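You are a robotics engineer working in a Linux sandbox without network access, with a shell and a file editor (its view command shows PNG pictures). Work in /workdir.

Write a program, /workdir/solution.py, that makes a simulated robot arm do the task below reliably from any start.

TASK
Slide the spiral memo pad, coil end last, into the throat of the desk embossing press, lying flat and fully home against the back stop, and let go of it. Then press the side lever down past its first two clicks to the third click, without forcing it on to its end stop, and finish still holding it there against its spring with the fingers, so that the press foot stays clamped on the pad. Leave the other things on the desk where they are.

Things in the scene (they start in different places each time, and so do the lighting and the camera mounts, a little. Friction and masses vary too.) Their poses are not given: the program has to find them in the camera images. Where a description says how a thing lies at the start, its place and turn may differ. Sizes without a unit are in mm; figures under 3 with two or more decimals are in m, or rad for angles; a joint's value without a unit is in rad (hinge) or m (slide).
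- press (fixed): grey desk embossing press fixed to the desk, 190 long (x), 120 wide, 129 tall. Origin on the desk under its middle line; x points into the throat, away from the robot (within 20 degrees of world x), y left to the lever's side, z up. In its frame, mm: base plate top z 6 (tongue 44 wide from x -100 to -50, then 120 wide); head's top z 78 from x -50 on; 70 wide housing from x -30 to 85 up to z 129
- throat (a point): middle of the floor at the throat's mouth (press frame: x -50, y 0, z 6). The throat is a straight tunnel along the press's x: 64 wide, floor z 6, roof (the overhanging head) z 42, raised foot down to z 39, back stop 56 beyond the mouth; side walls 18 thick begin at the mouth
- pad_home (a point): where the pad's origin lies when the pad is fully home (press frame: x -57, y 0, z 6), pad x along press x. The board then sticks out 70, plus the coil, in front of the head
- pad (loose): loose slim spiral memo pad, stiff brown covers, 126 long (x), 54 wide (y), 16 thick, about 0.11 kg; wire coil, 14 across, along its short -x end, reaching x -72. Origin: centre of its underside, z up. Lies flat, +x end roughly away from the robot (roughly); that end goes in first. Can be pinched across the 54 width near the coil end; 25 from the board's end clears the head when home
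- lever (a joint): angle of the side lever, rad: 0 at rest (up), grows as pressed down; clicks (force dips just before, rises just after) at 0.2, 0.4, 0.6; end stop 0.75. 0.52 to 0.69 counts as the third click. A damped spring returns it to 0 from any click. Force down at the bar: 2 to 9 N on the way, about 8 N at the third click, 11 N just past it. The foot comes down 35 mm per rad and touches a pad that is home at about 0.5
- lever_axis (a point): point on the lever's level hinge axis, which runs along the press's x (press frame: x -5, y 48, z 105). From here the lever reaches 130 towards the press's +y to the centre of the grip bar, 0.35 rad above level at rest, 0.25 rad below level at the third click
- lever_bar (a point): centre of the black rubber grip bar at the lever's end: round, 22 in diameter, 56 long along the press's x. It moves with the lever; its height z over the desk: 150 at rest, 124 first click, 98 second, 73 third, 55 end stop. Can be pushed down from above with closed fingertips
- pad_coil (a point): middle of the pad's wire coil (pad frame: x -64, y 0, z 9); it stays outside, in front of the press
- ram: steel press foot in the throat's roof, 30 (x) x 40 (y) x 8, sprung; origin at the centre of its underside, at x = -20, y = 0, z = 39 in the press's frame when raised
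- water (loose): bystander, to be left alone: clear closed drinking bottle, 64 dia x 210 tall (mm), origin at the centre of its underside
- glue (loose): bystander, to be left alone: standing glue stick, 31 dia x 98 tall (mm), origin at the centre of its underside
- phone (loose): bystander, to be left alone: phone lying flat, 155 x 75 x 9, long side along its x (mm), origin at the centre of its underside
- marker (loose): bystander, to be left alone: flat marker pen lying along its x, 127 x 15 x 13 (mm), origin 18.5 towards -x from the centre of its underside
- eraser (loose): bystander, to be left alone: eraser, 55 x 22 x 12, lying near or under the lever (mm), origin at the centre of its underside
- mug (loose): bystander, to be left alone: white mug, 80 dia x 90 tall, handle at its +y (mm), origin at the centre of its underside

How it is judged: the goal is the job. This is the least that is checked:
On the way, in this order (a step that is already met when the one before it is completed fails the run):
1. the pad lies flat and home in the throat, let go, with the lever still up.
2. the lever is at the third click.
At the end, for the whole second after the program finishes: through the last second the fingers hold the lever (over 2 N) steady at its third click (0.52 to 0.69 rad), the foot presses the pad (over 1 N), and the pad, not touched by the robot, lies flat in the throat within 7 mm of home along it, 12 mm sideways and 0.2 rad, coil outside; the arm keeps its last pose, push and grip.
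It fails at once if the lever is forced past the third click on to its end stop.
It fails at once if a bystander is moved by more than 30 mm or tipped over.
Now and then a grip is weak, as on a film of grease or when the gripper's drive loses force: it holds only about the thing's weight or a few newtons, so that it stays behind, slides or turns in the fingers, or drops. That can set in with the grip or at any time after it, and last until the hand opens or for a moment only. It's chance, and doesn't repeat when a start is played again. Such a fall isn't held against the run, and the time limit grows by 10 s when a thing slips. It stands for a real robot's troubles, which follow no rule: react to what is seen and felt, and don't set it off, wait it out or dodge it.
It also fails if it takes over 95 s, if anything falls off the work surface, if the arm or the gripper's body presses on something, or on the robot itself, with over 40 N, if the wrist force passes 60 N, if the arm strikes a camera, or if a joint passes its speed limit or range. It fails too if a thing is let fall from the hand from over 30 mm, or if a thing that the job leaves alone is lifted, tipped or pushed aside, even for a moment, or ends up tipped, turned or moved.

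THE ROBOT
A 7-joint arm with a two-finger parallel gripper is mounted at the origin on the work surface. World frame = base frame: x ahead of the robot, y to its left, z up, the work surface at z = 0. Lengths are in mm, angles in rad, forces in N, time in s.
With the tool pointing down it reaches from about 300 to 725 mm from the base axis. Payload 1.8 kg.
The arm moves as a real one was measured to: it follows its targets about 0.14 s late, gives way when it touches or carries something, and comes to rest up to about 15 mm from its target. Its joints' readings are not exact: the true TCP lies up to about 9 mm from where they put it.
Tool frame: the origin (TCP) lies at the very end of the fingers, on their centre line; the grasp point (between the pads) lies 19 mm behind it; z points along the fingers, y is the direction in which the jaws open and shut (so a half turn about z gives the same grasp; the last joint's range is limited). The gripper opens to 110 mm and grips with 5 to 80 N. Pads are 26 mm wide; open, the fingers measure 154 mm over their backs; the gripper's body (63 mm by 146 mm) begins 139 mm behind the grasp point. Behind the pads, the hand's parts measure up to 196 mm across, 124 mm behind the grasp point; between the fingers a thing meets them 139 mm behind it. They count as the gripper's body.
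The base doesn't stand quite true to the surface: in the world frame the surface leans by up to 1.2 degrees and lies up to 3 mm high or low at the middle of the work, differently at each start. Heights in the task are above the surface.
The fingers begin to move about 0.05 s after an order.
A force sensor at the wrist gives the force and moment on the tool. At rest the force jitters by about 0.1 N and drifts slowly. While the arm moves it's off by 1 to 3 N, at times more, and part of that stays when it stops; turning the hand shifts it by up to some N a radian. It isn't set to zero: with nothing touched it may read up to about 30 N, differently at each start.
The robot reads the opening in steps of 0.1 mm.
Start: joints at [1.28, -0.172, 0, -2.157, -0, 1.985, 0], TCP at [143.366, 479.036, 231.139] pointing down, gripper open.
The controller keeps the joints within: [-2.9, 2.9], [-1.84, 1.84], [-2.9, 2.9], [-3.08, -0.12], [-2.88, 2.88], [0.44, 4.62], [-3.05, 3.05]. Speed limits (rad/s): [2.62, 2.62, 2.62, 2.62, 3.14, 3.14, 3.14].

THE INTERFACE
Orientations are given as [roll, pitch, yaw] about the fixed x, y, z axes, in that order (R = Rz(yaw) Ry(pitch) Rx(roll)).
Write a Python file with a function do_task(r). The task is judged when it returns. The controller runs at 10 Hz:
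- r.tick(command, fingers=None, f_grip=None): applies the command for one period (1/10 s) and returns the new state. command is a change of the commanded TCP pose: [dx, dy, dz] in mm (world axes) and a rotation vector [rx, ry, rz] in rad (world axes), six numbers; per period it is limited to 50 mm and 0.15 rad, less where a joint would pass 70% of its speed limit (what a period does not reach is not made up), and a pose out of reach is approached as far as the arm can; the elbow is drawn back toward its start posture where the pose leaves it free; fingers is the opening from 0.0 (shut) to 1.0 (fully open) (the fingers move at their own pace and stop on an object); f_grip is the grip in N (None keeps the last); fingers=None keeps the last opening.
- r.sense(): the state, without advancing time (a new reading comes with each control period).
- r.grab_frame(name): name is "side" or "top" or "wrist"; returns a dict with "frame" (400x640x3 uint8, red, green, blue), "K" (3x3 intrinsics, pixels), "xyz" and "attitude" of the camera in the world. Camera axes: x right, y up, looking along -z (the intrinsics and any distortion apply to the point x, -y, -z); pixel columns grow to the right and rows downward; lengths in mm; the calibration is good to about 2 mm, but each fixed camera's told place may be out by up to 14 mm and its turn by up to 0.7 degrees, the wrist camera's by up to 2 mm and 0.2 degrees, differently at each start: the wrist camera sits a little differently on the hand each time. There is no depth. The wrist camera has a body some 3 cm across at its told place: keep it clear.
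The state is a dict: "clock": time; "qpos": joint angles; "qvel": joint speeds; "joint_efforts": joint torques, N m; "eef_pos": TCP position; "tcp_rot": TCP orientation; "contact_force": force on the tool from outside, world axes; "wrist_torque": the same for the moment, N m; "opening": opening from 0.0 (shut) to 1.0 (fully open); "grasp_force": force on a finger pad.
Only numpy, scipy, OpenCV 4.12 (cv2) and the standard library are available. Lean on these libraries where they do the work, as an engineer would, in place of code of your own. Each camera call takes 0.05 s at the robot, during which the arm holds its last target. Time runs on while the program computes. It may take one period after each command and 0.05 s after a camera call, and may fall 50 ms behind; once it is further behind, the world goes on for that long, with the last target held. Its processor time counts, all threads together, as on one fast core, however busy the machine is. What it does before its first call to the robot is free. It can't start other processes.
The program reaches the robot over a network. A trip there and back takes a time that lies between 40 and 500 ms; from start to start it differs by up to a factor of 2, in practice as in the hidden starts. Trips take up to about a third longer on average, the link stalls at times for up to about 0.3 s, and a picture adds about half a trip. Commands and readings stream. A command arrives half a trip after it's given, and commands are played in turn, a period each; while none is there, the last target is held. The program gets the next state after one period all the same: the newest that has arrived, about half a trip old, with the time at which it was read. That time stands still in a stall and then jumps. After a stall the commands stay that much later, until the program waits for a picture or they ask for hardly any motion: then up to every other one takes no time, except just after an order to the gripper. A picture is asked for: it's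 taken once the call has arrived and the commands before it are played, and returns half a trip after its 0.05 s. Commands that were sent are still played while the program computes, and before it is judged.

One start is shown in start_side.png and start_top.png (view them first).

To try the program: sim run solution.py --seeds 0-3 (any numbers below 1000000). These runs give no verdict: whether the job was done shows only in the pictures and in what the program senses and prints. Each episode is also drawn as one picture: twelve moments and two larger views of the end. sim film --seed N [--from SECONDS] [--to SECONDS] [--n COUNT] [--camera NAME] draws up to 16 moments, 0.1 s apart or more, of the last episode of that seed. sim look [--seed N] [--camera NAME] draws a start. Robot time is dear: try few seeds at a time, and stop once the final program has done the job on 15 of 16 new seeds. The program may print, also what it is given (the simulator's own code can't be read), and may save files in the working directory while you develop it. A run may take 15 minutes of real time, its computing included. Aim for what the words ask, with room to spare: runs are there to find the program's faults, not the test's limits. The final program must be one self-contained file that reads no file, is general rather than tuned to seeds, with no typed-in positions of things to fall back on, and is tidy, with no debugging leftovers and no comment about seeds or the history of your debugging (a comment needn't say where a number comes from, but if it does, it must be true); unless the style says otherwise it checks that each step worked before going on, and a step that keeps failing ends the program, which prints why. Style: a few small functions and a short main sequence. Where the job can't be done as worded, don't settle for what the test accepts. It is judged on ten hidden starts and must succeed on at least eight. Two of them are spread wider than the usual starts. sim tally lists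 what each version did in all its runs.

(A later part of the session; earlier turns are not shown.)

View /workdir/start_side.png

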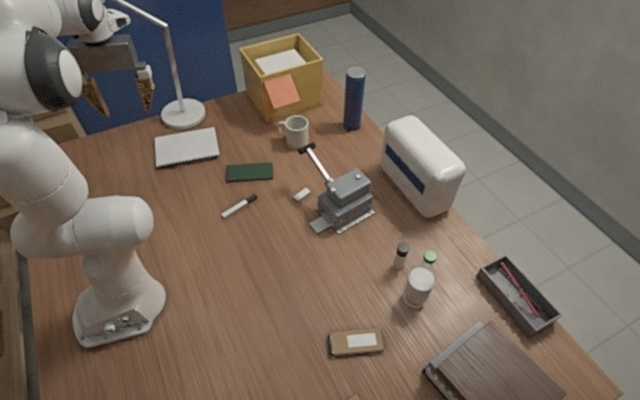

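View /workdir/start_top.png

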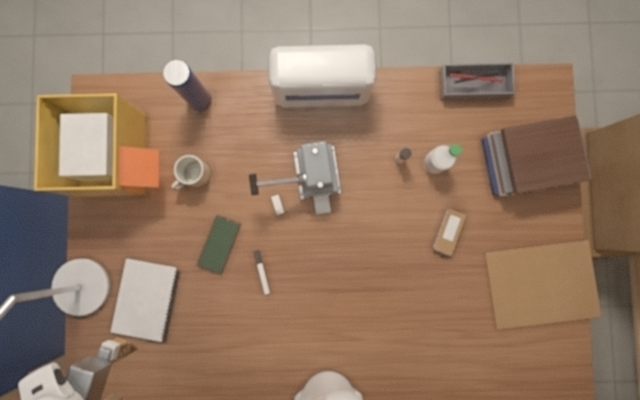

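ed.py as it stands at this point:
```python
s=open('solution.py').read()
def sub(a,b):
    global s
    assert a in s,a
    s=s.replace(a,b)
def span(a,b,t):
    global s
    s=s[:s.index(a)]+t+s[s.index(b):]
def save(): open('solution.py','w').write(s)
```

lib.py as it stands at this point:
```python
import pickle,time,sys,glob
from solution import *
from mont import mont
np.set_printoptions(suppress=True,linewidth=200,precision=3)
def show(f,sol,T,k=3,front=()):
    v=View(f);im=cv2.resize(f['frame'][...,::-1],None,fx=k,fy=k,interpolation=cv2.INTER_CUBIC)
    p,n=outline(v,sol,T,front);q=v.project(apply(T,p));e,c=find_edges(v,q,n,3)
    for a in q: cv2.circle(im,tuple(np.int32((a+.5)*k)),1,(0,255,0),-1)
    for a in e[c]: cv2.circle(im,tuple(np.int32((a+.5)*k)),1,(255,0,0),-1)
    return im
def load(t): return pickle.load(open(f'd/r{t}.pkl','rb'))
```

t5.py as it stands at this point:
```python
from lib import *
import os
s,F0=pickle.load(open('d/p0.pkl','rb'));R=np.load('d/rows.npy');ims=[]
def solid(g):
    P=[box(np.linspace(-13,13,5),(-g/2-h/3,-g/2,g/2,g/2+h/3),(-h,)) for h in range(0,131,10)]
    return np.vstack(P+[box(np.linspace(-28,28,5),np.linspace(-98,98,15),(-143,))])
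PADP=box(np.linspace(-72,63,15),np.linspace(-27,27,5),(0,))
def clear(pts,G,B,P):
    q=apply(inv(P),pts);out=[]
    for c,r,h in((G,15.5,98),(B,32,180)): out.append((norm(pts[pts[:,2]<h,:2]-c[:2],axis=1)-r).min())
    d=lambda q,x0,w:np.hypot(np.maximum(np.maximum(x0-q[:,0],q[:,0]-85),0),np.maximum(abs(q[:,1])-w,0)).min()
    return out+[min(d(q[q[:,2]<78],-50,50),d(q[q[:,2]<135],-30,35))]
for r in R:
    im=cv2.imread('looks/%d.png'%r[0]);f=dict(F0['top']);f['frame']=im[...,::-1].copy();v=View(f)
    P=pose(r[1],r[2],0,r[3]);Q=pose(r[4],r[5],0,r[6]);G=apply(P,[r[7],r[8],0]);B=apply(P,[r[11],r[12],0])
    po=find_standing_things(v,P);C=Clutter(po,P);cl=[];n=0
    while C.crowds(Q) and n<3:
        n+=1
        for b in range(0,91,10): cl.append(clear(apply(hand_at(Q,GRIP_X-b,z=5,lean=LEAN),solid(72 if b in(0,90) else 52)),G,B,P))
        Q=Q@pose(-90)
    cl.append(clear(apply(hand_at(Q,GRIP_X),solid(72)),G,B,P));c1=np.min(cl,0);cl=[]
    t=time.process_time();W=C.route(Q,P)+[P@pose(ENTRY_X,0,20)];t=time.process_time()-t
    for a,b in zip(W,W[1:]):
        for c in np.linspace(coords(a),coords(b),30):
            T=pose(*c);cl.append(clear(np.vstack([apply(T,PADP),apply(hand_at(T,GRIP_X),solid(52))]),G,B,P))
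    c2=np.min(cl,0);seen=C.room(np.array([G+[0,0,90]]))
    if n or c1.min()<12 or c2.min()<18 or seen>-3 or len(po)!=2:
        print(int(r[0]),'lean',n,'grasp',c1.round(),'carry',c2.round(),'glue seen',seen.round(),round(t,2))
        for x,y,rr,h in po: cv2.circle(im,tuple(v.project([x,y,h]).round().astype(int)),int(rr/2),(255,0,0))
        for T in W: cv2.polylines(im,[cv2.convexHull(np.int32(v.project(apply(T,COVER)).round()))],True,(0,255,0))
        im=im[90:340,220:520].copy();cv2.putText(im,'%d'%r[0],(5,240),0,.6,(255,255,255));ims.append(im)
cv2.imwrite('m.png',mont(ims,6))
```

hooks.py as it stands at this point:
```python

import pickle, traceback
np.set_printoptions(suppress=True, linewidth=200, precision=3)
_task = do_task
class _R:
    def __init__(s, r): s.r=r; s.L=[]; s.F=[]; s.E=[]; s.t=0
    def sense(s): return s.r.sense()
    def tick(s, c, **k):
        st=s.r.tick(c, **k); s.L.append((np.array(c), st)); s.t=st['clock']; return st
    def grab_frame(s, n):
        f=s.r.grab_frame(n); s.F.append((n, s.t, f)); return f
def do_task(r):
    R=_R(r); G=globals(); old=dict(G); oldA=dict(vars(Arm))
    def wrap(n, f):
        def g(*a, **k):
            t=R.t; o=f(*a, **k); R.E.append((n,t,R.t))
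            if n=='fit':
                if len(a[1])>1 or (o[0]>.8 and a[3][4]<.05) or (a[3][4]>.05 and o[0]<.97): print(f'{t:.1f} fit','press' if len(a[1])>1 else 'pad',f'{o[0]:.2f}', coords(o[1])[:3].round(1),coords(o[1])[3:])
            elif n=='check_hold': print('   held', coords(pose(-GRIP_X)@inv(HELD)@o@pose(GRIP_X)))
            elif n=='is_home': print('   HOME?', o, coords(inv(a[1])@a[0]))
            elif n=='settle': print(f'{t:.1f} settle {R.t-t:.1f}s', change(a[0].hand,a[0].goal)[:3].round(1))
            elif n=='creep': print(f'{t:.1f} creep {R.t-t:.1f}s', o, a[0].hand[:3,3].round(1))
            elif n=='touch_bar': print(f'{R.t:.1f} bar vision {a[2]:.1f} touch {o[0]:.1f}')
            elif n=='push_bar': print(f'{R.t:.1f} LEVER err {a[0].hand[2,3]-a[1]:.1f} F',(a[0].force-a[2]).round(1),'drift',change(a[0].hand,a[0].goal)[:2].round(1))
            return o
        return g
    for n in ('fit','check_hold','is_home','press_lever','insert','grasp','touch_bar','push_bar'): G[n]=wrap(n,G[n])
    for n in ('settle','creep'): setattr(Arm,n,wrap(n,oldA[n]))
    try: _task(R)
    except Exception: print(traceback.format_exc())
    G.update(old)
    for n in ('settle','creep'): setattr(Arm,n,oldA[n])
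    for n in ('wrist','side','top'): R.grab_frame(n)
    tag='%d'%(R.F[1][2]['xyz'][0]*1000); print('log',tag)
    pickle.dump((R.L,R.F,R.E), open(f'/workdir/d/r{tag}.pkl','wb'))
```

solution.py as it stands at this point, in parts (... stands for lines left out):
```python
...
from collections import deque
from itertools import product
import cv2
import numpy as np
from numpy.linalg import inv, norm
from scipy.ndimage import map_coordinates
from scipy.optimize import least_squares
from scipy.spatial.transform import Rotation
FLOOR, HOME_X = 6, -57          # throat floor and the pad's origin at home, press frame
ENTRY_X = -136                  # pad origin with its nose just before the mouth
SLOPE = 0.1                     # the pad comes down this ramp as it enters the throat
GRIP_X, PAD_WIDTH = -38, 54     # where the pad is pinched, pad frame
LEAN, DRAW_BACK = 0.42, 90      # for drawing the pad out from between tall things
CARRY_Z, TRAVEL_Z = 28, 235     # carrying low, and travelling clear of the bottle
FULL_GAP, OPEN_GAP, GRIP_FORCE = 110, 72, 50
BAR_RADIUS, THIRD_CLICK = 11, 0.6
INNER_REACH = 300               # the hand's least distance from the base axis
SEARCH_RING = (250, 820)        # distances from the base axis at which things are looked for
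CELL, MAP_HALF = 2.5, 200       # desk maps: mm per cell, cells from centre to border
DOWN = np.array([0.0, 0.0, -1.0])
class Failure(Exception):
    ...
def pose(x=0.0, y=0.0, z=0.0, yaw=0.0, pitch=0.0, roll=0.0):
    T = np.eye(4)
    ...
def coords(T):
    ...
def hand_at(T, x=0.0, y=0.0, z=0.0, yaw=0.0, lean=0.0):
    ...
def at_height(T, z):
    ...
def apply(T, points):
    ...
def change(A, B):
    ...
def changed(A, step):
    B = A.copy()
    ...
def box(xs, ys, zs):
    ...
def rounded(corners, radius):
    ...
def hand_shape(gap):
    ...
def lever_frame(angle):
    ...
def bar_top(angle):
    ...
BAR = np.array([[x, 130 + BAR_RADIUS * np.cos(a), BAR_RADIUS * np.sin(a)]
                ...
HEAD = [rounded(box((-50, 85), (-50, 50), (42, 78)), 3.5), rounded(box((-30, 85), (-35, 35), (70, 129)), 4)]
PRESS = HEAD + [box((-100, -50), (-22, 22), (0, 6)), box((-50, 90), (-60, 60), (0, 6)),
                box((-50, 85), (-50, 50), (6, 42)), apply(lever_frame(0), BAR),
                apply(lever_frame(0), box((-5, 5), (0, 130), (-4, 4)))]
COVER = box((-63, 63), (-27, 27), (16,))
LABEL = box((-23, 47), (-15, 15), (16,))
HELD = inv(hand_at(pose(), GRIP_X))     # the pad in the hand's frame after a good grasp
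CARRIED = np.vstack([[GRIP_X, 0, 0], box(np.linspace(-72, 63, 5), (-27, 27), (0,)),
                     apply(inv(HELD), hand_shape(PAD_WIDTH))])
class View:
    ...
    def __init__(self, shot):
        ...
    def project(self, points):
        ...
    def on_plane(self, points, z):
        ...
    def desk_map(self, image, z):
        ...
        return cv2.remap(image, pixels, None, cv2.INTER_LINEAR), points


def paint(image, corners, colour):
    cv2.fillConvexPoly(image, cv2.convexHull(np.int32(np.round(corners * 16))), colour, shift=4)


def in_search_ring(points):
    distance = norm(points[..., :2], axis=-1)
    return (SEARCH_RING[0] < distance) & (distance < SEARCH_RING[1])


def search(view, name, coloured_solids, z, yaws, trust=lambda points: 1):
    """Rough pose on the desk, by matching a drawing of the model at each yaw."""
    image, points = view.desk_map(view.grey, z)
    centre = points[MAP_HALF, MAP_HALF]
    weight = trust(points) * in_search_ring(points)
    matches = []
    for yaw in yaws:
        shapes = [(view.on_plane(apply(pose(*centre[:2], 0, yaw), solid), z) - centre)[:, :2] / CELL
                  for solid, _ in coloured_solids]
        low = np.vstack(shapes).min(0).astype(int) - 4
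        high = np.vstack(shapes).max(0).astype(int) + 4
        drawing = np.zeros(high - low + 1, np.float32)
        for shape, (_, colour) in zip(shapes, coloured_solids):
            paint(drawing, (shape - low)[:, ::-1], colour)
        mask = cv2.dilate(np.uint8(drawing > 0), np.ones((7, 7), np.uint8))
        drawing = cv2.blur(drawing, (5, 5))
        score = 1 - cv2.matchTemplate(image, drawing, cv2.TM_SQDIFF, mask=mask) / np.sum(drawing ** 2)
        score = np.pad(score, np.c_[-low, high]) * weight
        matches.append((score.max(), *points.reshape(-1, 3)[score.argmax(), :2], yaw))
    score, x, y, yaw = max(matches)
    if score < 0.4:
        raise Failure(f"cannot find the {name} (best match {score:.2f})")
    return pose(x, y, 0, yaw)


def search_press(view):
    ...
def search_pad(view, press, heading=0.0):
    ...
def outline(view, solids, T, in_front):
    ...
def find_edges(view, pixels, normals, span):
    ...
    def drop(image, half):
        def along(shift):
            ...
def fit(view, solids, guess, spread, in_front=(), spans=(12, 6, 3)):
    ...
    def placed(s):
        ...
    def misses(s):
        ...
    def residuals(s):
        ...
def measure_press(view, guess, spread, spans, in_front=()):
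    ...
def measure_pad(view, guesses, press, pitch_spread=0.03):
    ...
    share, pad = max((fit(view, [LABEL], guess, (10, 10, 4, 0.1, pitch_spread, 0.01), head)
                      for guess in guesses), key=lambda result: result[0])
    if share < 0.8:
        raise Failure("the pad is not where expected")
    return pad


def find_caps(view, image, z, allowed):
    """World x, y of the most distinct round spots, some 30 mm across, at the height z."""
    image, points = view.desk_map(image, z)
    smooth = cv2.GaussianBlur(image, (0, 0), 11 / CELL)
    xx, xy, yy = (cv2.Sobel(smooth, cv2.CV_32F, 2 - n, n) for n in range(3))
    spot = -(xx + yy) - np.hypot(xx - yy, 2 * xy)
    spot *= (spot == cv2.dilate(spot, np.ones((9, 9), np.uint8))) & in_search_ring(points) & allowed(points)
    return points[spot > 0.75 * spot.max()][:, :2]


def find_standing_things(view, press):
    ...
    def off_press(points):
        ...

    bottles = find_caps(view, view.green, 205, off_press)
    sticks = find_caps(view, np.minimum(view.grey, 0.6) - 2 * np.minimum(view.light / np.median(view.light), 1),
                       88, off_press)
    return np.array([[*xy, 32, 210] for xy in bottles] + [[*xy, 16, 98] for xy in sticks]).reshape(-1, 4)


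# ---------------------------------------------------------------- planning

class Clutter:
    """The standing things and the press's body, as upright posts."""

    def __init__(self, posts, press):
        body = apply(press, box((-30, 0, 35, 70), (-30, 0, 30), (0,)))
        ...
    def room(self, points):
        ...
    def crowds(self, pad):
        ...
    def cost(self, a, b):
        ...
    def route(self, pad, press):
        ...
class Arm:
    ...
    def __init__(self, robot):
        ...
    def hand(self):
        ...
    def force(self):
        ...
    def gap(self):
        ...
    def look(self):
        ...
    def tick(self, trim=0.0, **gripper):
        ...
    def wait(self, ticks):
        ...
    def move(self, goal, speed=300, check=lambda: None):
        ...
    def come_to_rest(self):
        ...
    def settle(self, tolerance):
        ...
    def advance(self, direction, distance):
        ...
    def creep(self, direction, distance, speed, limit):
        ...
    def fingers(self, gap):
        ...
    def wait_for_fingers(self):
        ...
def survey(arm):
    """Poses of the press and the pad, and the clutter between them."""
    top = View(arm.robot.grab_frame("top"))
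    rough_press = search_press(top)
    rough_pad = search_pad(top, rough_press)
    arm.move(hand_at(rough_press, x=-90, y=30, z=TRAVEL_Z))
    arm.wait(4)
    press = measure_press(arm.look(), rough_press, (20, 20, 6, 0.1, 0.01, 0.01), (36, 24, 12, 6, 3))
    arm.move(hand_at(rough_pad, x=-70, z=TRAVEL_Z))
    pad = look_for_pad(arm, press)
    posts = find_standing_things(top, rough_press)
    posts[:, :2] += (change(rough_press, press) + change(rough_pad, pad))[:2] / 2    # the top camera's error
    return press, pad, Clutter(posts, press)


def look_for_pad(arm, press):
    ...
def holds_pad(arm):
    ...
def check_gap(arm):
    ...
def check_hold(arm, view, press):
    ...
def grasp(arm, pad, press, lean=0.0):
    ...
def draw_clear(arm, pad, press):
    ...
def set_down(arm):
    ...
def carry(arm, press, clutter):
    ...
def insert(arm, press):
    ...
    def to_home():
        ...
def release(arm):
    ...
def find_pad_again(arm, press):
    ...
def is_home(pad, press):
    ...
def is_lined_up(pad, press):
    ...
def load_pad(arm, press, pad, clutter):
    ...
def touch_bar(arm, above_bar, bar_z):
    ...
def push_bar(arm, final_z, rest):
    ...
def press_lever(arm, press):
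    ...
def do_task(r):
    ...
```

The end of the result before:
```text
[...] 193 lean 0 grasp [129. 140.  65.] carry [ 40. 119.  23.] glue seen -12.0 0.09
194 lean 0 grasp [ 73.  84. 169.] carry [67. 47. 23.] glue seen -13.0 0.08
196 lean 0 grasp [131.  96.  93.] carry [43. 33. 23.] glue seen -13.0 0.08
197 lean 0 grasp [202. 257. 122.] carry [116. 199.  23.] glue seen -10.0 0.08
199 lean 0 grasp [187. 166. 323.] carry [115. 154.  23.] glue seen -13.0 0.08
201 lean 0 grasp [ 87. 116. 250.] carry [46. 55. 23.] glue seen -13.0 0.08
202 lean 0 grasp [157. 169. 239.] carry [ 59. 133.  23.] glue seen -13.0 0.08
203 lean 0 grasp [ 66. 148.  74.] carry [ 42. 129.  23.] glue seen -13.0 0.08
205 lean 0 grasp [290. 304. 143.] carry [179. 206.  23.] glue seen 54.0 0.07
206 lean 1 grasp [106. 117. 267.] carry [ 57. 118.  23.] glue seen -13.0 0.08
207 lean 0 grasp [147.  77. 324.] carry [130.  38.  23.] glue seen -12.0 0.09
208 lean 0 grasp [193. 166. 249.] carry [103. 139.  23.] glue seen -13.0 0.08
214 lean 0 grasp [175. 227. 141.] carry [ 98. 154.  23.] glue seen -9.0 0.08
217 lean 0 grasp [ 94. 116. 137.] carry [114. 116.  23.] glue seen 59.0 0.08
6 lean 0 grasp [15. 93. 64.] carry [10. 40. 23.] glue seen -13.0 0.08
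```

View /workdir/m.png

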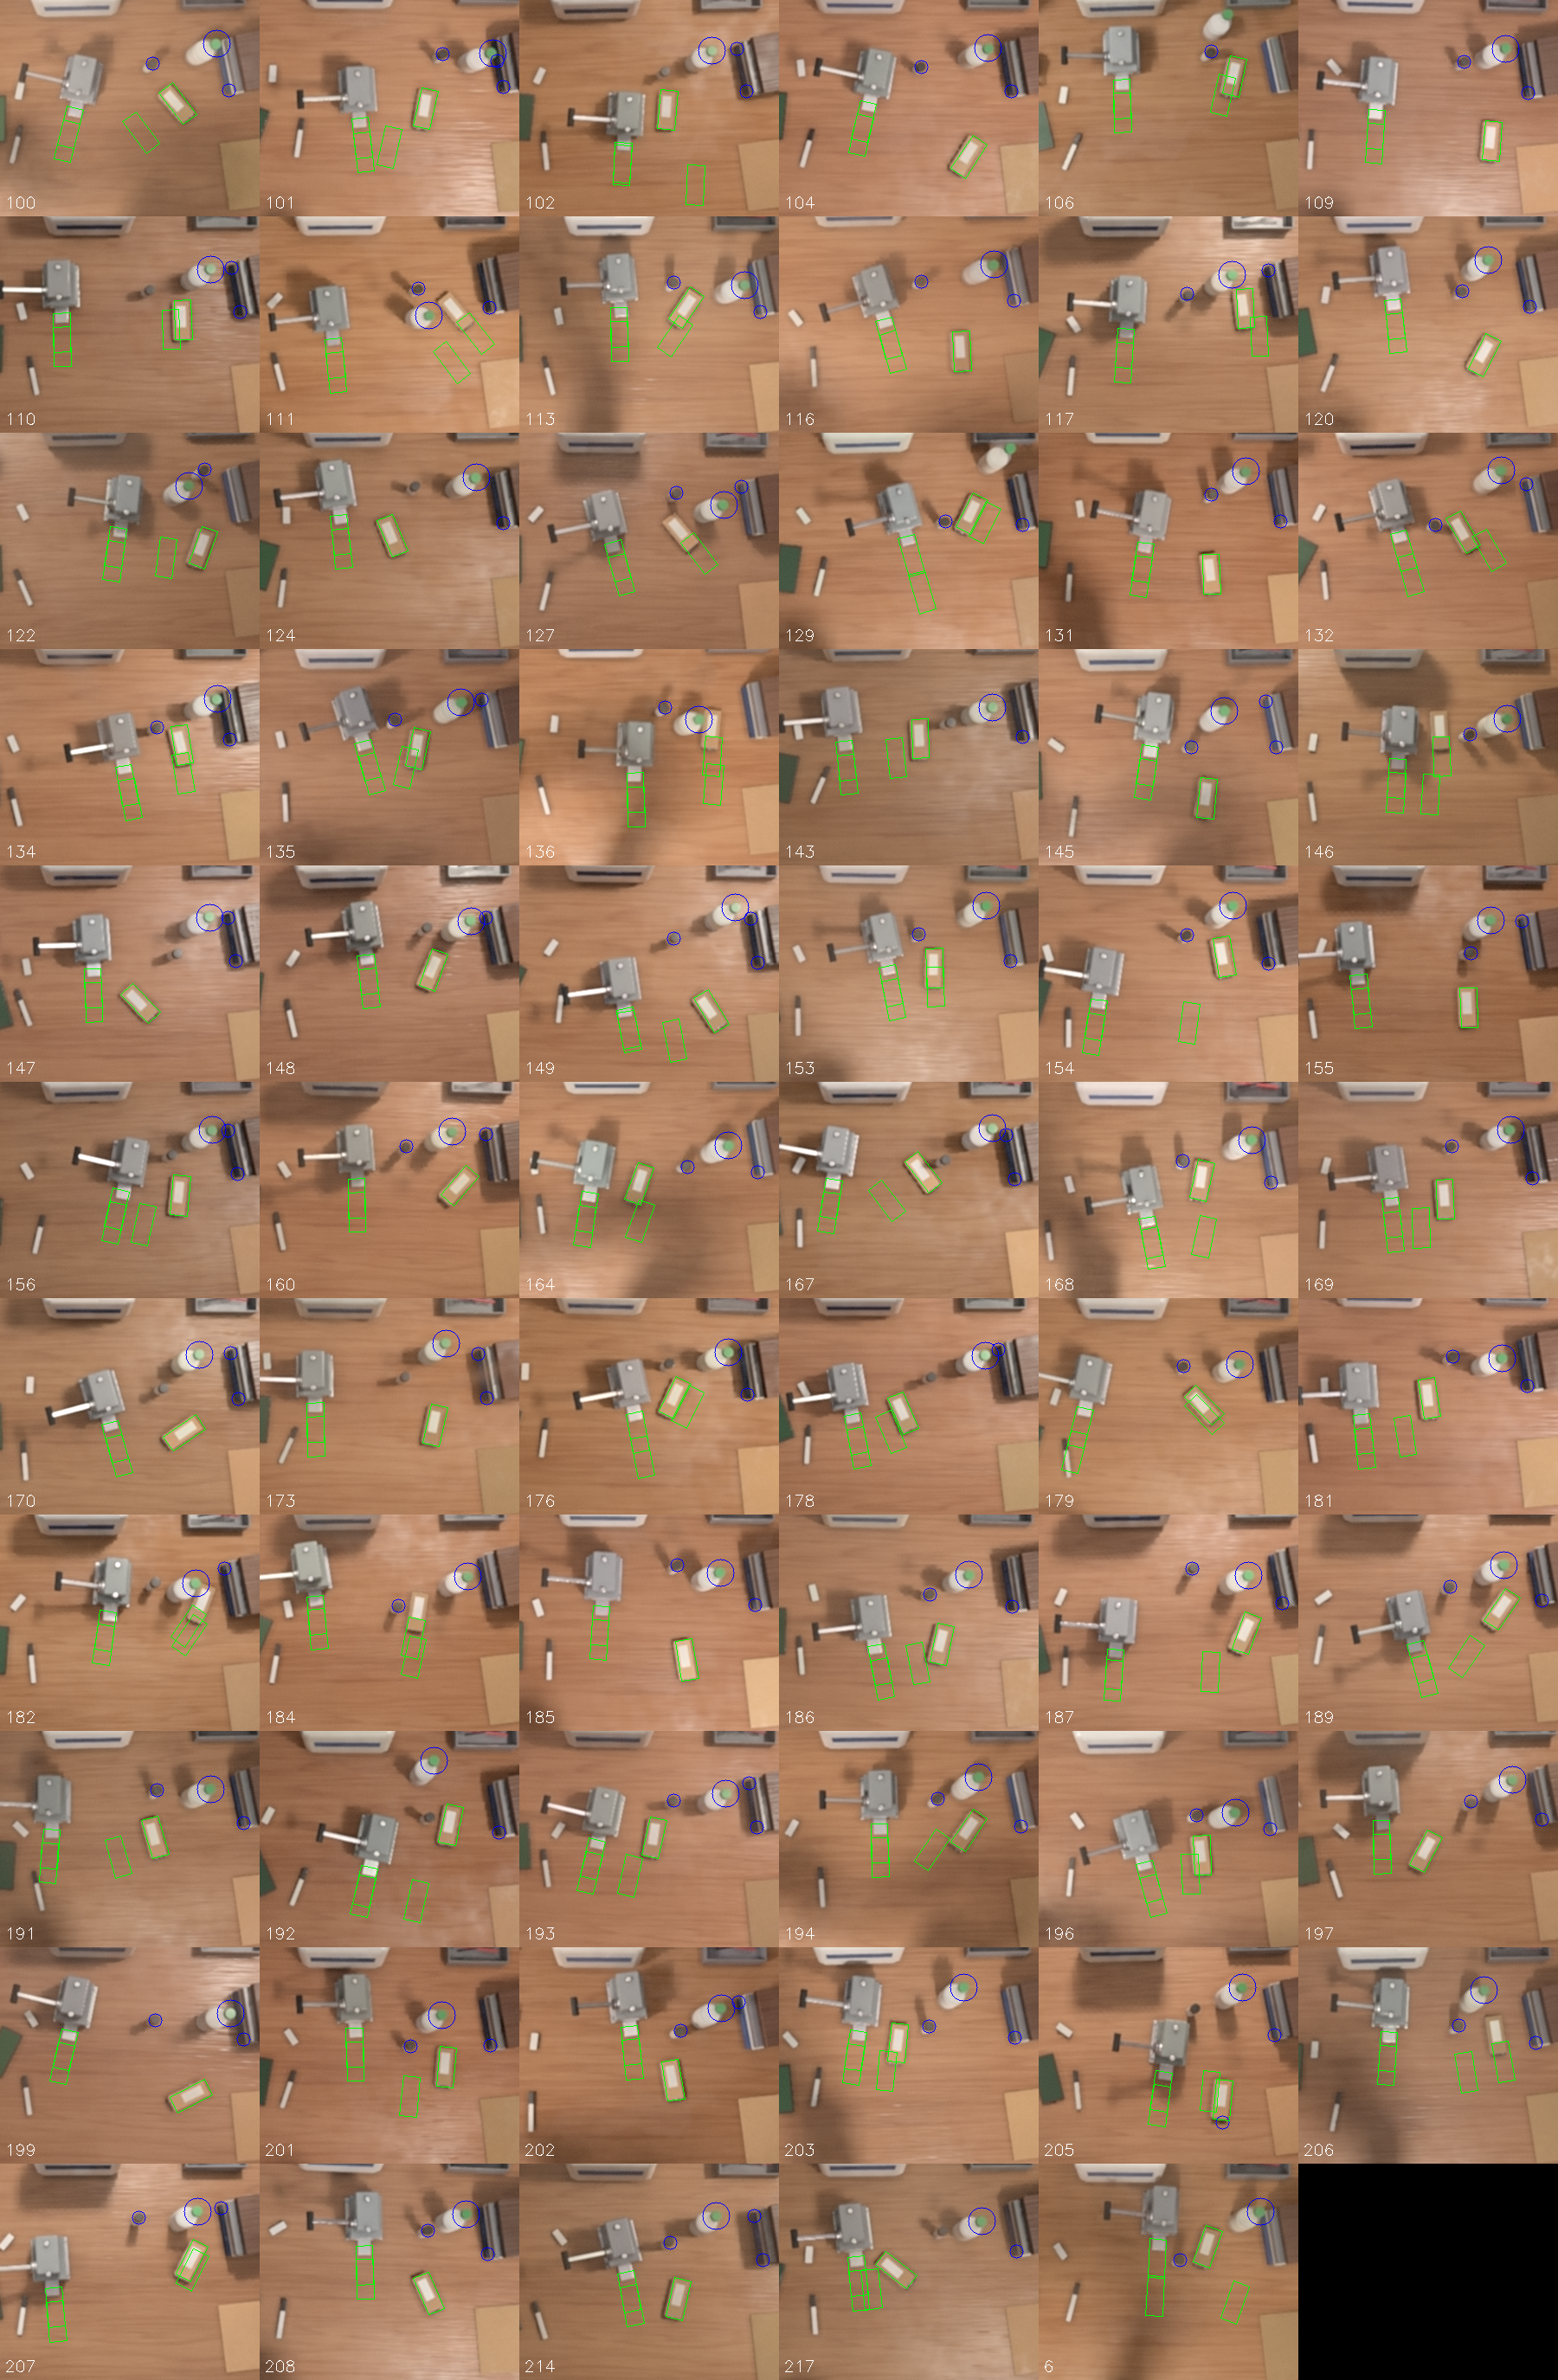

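```bash
cd /workdir; python3 - <<'E'
from ed import *
span("def find_caps","# ---------------------------------------------------------------- planning",'''def find_caps(view, image, z, contrast, allowed):
    """World x, y of the bright round spots, some 30 mm across, at the height z."""
    image, points = view.desk_map(image, z)
    smooth = cv2.GaussianBlur(image, (0, 0), 11 / CELL)
    xx, xy, yy = (cv2.Sobel(smooth, cv2.CV_32F, 2 - n, n, scale=7) for n in range(3))
    spot = -(xx + yy) - np.hypot(xx - yy, 2 * xy)
    peaks = points[(spot == cv2.dilate(spot, np.ones((15, 15), np.uint8))) & (spot > contrast)]
    return [peak[:2] for peak in peaks if allowed(peak)]


def find_standing_things(view, press, pad):
    """Posts (x, y, radius, height) for whatever looks like the bottle's or the glue stick's cap."""
    def off_press(point):
        x, y, _ = apply(inv(press), point)
        return y < -75 or (x < -105 and y < -35)

    def off_press_and_pad(point):
        x, y, _ = apply(inv(pad), view.on_plane(point, 16))
        return off_press(point) and (abs(x) > 85 or abs(y) > 38)

    black = np.minimum(view.grey, 0.6) - np.minimum(view.light / np.median(view.light), 1)
    return np.reshape([[*xy, 32, 210] for xy in find_caps(view, view.green, 205, 8, off_press)]
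                      + [[*xy, 16, 98] for xy in find_caps(view, black, 88, 0.38, off_press_and_pad)], (-1, 4))


''')
span("def in_search_ring","def search(view","")
sub("    weight = trust(points) * in_search_ring(points)\n","""    distance = norm(points[..., :2], axis=-1)
    weight = trust(points) * ((SEARCH_RING[0] < distance) & (distance < SEARCH_RING[1]))
""")
save()
E
cat > t6.py <<'E'
from lib import *
import solution as S
s,F0=pickle.load(open('d/p0.pkl','rb'));R=np.load('d/rows.npy');out={88:[],205:[]}
def fc(view,image,z,c,allowed):
    image, points = view.desk_map(image, z)
    smooth = cv2.GaussianBlur(image, (0, 0), 11 / CELL)
    xx, xy, yy = (cv2.Sobel(smooth, cv2.CV_32F, 2 - n, n, scale=7) for n in range(3))
    spot = -(xx + yy) - np.hypot(xx - yy, 2 * xy)
    m=(spot == cv2.dilate(spot, np.ones((15, 15), np.uint8)))&(spot>.05)
    v=sorted([s for s,p in zip(spot[m],points[m]) if allowed(p) and 250<p[0]<780 and (p[1]>-370 or z>100)]+[0,0])[::-1]
    out[z].append(v[:2]);return []
S.find_caps=fc
for r in R:
    f=dict(F0['top']);f['frame']=cv2.imread('looks/%d.png'%r[0])[...,::-1].copy()
    find_standing_things(View(f),pose(r[1],r[2],0,r[3]),pose(r[4],r[5],0,r[6]))
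for z,o in out.items():
    o=np.array(o);print(np.sort(o[:,0])[:12],R[o[:,0].argsort()[:5],0],np.median(o[:,0]),np.sort(o[:,1])[-12:])
E
python3 t6.py; sed -i 's/ or len(po)!=2//' t5.py; python3 t5.py
```

```text
[0.213 0.218 0.26  0.269 0.279 0.299 0.315 0.317 0.338 0.354 0.356 0.379] [147. 143. 217. 205. 156.] 0.554706 [0.283 0.284 0.286 0.288 0.289 0.289 0.295 0.31  0.317 0.333 0.333 0.357]
[14.49  16.378 20.183 21.411 23.477 24.424 25.671 27.141 27.265 28.391 29.149 29.182] [149. 199. 102. 110. 170.] 41.383766174316406 [0. 0. 0. 0. 0. 0. 0. 0. 0. 0. 0. 0.]
Traceback (most recent call last):
  File "/workdir/t5.py", line 16, in <module>
    po=find_standing_things(v,P);C=Clutter(po,P);cl=[];n=0
TypeError: find_standing_things() missing 1 required positional argument: 'pad'
```

```bash
cd /workdir; sed -i 's/88, 0.38,/88, 0.2,/; s/205, 8,/205, 6,/; s/find_standing_things(top, rough_press)/find_standing_things(top, rough_press, rough_pad)/' solution.py; sed -i 's/things(v,P)/things(v,P,Q)/' t5.py; python3 t5.py
python3 - <<'E'
h=open('hooks.py').read()
h=h.replace("            return o\n","            elif n=='draw_clear': print('DRAWN CLEAR')\n            return o\n").replace("'insert','grasp'","'insert','draw_clear','grasp'")
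open('hooks.py','w').write(h)
E
cat solution.py hooks.py > dev.py; sim run dev.py --seeds 7,182,146,102,200; sim tally | tail -2
```

```text
111 lean 1 grasp [149.  87. 341.] carry [152.  47.  23.] glue seen -13.0 0.1
117 lean 1 grasp [147.  89. 266.] carry [93. 93. 23.] glue seen -10.0 0.09
122 lean 0 grasp [172. 115. 174.] carry [ -8. 101.  23.] glue seen 11.0 0.11
127 lean 1 grasp [117.  36. 174.] carry [114.  48.  23.] glue seen -8.0 0.1
129 lean 0 grasp [ 10. 156.  97.] carry [20. 83. 23.] glue seen -13.0 0.1
136 lean 1 grasp [134.  26. 113.] carry [149.  37.  23.] glue seen -10.0 0.09
143 lean 0 grasp [220.  82. 147.] carry [-6. 82. 23.] glue seen 113.0 0.08
146 lean 1 grasp [17. 65. 26.] carry [35. 90. 23.] glue seen -13.0 0.1
148 lean 0 grasp [291. 122. 132.] carry [203.  49.  23.] glue seen 10.0 0.08
167 lean 1 grasp [ 15.  84. 226.] carry [ 24. 101.  23.] glue seen -8.0 0.09
176 lean 0 grasp [ 88. 138.  11.] carry [33. 67. 23.] glue seen -11.0 0.1
179 lean 0 grasp [146.  15. 309.] carry [58. 15. 23.] glue seen -13.0 0.09
182 lean 1 grasp [ 90.  16. 128.] carry [86. 29. 23.] glue seen -7.0 0.09
184 lean 1 grasp [ 26. 107. 248.] carry [ 37. 111.  23.] glue seen -12.0 0.08
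205 lean 0 grasp [290. 304. 143.] carry [199. 231.  23.] glue seen 54.0 0.1
206 lean 1 grasp [106. 117. 267.] carry [ 57. 118.  23.] glue seen -13.0 0.09
6 lean 0 grasp [15. 93. 64.] carry [10. 40. 23.] glue seen -13.0 0.08
seed 7: ran (45.26 s, 0.73 s of it while the program computed)
  peaks (forces smoothed over 0.04 s; joint_speed as a share of its limit): {'wrist_N': 9.79, 'joint_speed': 0.34}
  printed:
    3.4 fit press 0.73 [624.1 108.    8.7] [-0.124 -0.012  0.015]
    6.0 fit pad 1.00 [ 372.1 -283.1    1. ] [ 0.436 -0.001 -0.   ]
    7.2 settle 1.2s [ 3.  -3.3  0.2]
    10.1 fit pad 1.00 [ 372.2 -282.5    0.5] [ 0.436 -0.012  0.   ]
    10.7 settle 1.3s [-1.8  1.7  0.6]
    12.0 creep 1.8s True [ 336.2 -297.    -2.5]
       held [ 0.546 -0.082  0.957 -0.006 -0.019  0.   ]
       held [ 0.451 -0.22   1.03  -0.006 -0.014  0.   ]
       held [ 0.444 -0.208  0.983 -0.006 -0.015  0.   ]
    20.2 fit press 0.56 [625.2 106.9   8.7] [-0.126 -0.013  0.016]
    21.0 settle 1.2s [0.5 0.7 0.2]
    24.5 creep 0.9s True [517.9 121.8  12.7]
    25.8 creep 1.7s True [529.8 118.3  14.1]
    29.9 fit pad 1.00 [567.3 113.8  15.6] [-0.122 -0.012  0.016]
       HOME? True [-58.241  -0.295   7.643   0.004   0.001  -0.   ]
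    33.6 settle 2.3s [-1.4  1.2 -0.7]
    37.9 bar vision 171.7 touch 172.9
    42.7 LEVER err -1.2 F [-0.1  1.8  8.1] drift [-0.3 -6.6]
    log 433988
seed 182: ran (60.03 s, 1.26 s of it while the program computed)
  peaks (forces smoothed over 0.04 s; joint_speed as a share of its limit): {'wrist_N': 9.3, 'joint_speed': 0.38}
  printed:
    3.9 fit press 0.78 [ 649.9 -100.6    6. ] [-0.083 -0.006 -0.014]
    6.0 fit pad 1.00 [ 605.8 -396.4    5.1] [-0.386 -0.008 -0.   ]
    7.6 settle 1.1s [-3.3  2.4  3.6]
    10.3 fit pad 1.00 [ 604.4 -396.9   10.2] [-0.389 -0.02  -0.   ]
    11.0 settle 1.4s [ 2.6 -0.7  1.2]
    12.4 creep 1.5s True [ 569.2 -383.7   13.4]
    16.5 creep 1.2s True [ 490.7 -351.8   12.6]
    DRAWN CLEAR
    21.0 fit pad 1.00 [ 525.8 -366.3    5.2] [-0.353 -0.009 -0.   ]
       HOME? False [-101.653 -275.054   -3.97    -0.27     0.       0.012]
    22.2 settle 1.1s [ 4.9 -2.2  2.2]
    24.8 fit pad 1.00 [ 525.2 -365.1    9.4] [-0.358 -0.014 -0.001]
    25.5 settle 1.9s [-2.   1.3  1.6]
    27.4 creep 1.9s True [ 485.3 -348.7    8.1]
       held [ 5.031 -1.482 -0.201  0.014 -0.034 -0.001]
       held [ 5.012 -1.476 -0.138  0.014 -0.033 -0.001]
       held [ 4.849 -1.581  0.079  0.016 -0.023 -0.   ]
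       held [ 5.116 -1.568 -0.276  0.014 -0.039 -0.001]
    35.6 fit press 0.65 [ 650.5 -102.3    7.3] [-0.083 -0.006 -0.013]
    36.4 settle 1.1s [ 0.4 -0.3 -0.8]
    39.7 creep 0.8s True [540.3 -91.5  14.8]
    40.9 creep 1.7s True [549.9 -92.8  16.6]
    44.9 fit pad 1.00 [592.  -98.3  14.1] [-0.073 -0.002 -0.013]
       HOME? True [-58.528  -0.947   7.122   0.011   0.004   0.   ]
    48.6 settle 2.2s [-1.6  1.9  0. ]
    52.8 bar vision 164.2 touch 166.4
    57.6 LEVER err -1.2 F [-1.3  2.6  7.8] drift [ 1.  -7.1]
    log 476340
seed 146: ran (60.93 s, 1.11 s of it while the program computed)
  peaks (forces smoothed over 0.04 s; joint_speed as a share of its limit): {'wrist_N': 11.59, 'joint_speed': 0.38}
  printed:
    3.8 fit press 0.80 [597.2 -73.3   2.7] [-0.064  0.008 -0.019]
    5.6 fit pad 1.00 [ 627.2 -208.     3.3] [ 0.04  -0.003 -0.   ]
    7.2 settle 1.4s [-3.2  1.8  3.3]
    10.5 fit pad 1.00 [ 625.7 -208.8    6.3] [ 0.039  0.01  -0.   ]
    11.2 settle 1.4s [1.3 0.8 2.3]
    12.6 creep 1.5s True [ 589.8 -211.4   11. ]
    16.7 creep 0.8s True [ 505.5 -220.2   11.5]
    DRAWN CLEAR
    20.8 fit pad 1.00 [ 542.3 -218.9    3.9] [ 0.094 -0.005 -0.   ]
       HOME? False [ -45.473 -148.86    -1.93     0.157   -0.016    0.017]
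    22.1 settle 1.2s [ 3.5 -2.7  2.2]
    24.9 fit pad 1.00 [ 541.7 -217.6    6.6] [ 0.091 -0.016 -0.   ]
    25.6 settle 1.1s [0.  1.7 0.1]
    26.7 creep 1.4s True [ 501.8 -222.     7.4]
       held [ 2.661 -2.064 -0.33   0.036 -0.002 -0.   ]
       held [ 2.663 -2.075 -0.344  0.036 -0.002 -0.   ]
       held [ 2.608 -2.103 -0.251  0.036  0.002 -0.   ]
       held [ 2.652 -2.091 -0.291  0.036 -0.002 -0.   ]
    34.5 fit press 0.68 [597.9 -74.9   5.1] [-0.064  0.007 -0.018]
    35.4 settle 1.4s [ 0.2 -0.1  1.4]
    39.0 creep 1.1s True [488.  -65.1  11.4]
    40.5 creep 2.0s True [500.2 -66.5  12.3]
    45.0 fit pad 1.00 [540.2 -72.   12.8] [-0.068  0.006 -0.018]
       HOME? True [-57.873  -0.967   7.293  -0.004  -0.      0.   ]
    48.9 settle 2.5s [-1.9 -0.5 -0.2]
    53.5 bar vision 160.1 touch 163.8
    58.2 LEVER err -1.5 F [-2.2  1.9  8.9] drift [ 3.3 -6.6]
    log 470806
seed 102: ran (61.08 s, 1.14 s of it while the program computed)
  peaks (forces smoothed over 0.04 s; joint_speed as a share of its limit): {'wrist_N': 29.7, 'joint_speed': 0.36}
  printed:
    3.6 fit press 0.81 [490.  -87.4  -2.9] [-0.084 -0.006 -0.001]
    5.2 fit pad 1.00 [ 520.5 -225.5    0.5] [-0.1    0.001 -0.   ]
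    6.3 settle 0.6s [ 3.6 -1.1  4.5]
    8.6 fit pad 1.00 [ 520.  -225.2   -0.9] [-0.102 -0.008  0.   ]
    9.3 settle 0.5s [ 1.  -1.1 -1.4]
    9.8 creep 1.5s True [ 481.9 -221.9   -0.3]
       held [-1.788 -0.448 -2.825 -0.005  0.109  0.   ]
       held [-1.733 -0.371 -3.128 -0.005  0.107  0.   ]
    Setting down to try again: the pad has slipped in the fingers.
    17.7 creep 1.1s True [287.3 -98.3  12.9]
    21.7 fit pad 1.00 [341.9 -88.    0.5] [-0.881  0.    -0.   ]
       HOME? False [-147.567  -13.085    4.339   -0.798    0.005   -0.004]
    23.6 settle 1.2s [-1.  -3.4 -0.3]
    26.5 fit pad 1.00 [341.1 -87.7  -0.4] [-0.881 -0.006  0.   ]
    27.2 settle 1.3s [-0.8  0.7  0.3]
    28.5 creep 1.5s True [316.9 -57.4  -0.8]
       held [-0.632 -0.553 -0.221 -0.014  0.021  0.   ]
       held [-0.661 -0.547 -0.176 -0.014  0.023  0.   ]
       held [-0.73  -0.551 -0.29  -0.014  0.022  0.   ]
       held [-0.74  -0.547 -0.27  -0.014  0.023  0.   ]
    35.5 fit press 0.60 [490.7 -88.5   0.2] [-0.084 -0.006 -0.   ]
    36.2 settle 2.1s [-1.2  0.6 -0.4]
    40.9 creep 0.9s True [379.6 -76.4   5.2]
    42.2 creep 1.7s True [396.5 -77.4   5.6]
    46.3 fit pad 1.00 [433.1 -81.4   6.3] [-0.081 -0.008 -0.   ]
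       HOME? True [-57.993   2.159   6.452   0.003  -0.002  -0.   ]
    50.0 settle 2.1s [-1.6 -0.1  1.2]
    53.9 bar vision 157.5 touch 163.9
    58.6 LEVER err -1.4 F [-1.1  1.6  7.6] drift [ 1.1 -8.7]
    log 466713
seed 200: ran (67.23 s, 1.63 s of it while the program computed)
  peaks (forces smoothed over 0.04 s; joint_speed as a share of its limit): {'wrist_N': 9.15, 'joint_speed': 0.35}
  printed:
    3.4 fit press 0.72 [562.  119.1   6.3] [-0.145 -0.021 -0.007]
    5.8 fit pad 1.00 [ 567.4 -233.9    4. ] [ 0.084 -0.004  0.   ]
    7.1 settle 0.8s [2.8 1.4 4.8]
    9.4 fit pad 1.00 [ 566.6 -233.9    6.4] [ 0.092 -0.005 -0.001]
    10.1 settle 0.4s [ 0.1 -1.6 -1.4]
    10.4 creep 1.5s True [ 529.1 -236.3    6.2]
    Setting down to try again: the pad has slipped in the fingers.
    17.0 fit pad 1.00 [ 567.4 -232.1    3.7] [ 0.04  -0.005  0.   ]
       HOME? False [  56.117 -346.706   -6.074    0.185    0.015    0.01 ]
    18.1 settle 0.6s [ 2.5 -1.7  5. ]
    20.2 fit pad 1.00 [ 566.7 -231.9    6.5] [ 0.039 -0.017 -0.   ]
    20.8 settle 0.7s [ 0.4  0.9 -1.4]
    21.5 creep 1.5s True [ 529.2 -232.3    5.5]
    Setting down to try again: the pad has slipped in the fingers.
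    28.2 fit pad 1.00 [ 567.4 -231.4    4.9] [ 0.008 -0.004  0.   ]
       HOME? False [  56.105 -345.97    -4.908    0.154    0.016    0.01 ]
    29.4 settle 1.0s [ 2.3 -0.3  4.4]
    31.9 fit pad 1.00 [ 567.  -231.3    6.5] [ 0.006 -0.015  0.   ]
    32.5 settle 1.0s [-0.8  0.7 -0.5]
    33.5 creep 1.5s True [ 528.3 -231.7    5.4]
       held [ 0.173 -0.019  0.459  0.008 -0.007 -0.001]
       held [ 0.133 -0.012  0.558  0.008 -0.004 -0.   ]
       held [ 0.165 -0.143  0.699  0.008 -0.002 -0.   ]
       held [ 0.165 -0.15   0.689  0.008 -0.003 -0.   ]
    42.6 fit press 0.67 [562.3 118.2   6.1] [-0.147 -0.021 -0.004]
    43.4 settle 1.1s [0.4 0.5 1.1]
    46.9 creep 0.7s True [453.1 135.    8.4]
    48.0 creep 1.6s True [467.6 132.7   9.3]
    52.1 fit pad 1.00 [504.8 127.4  11.6] [-0.147 -0.022 -0.004]
       HOME? True [-58.041   0.582   6.708   0.     -0.001  -0.   ]
    55.9 settle 2.2s [-1.7 -0.2  1.1]
    60.0 bar vision 165.6 touch 167.3
    64.8 LEVER err -1.9 F [-0.6  2.2  8.1] drift [-0.1 -7.5]
    log 456207
seed 7 drawn, picture: /workdir/pics/film_12_7.png
seed 102 drawn, picture: /workdir/pics/film_12_102.png
seed 146 drawn, picture: /workdir/pics/film_12_146.png
seed 182 drawn, picture: /workdir/pics/film_12_182.png
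seed 200 drawn, picture: /workdir/pics/film_12_200.png
5 run
version 5, dev.py: 5 runs, on seeds 7,102,146,182,200; peak wrist force 30 N, highest fall 1 mm, largest shift of a thing to be left alone 0 mm
The program as it stands hasn't run.
```

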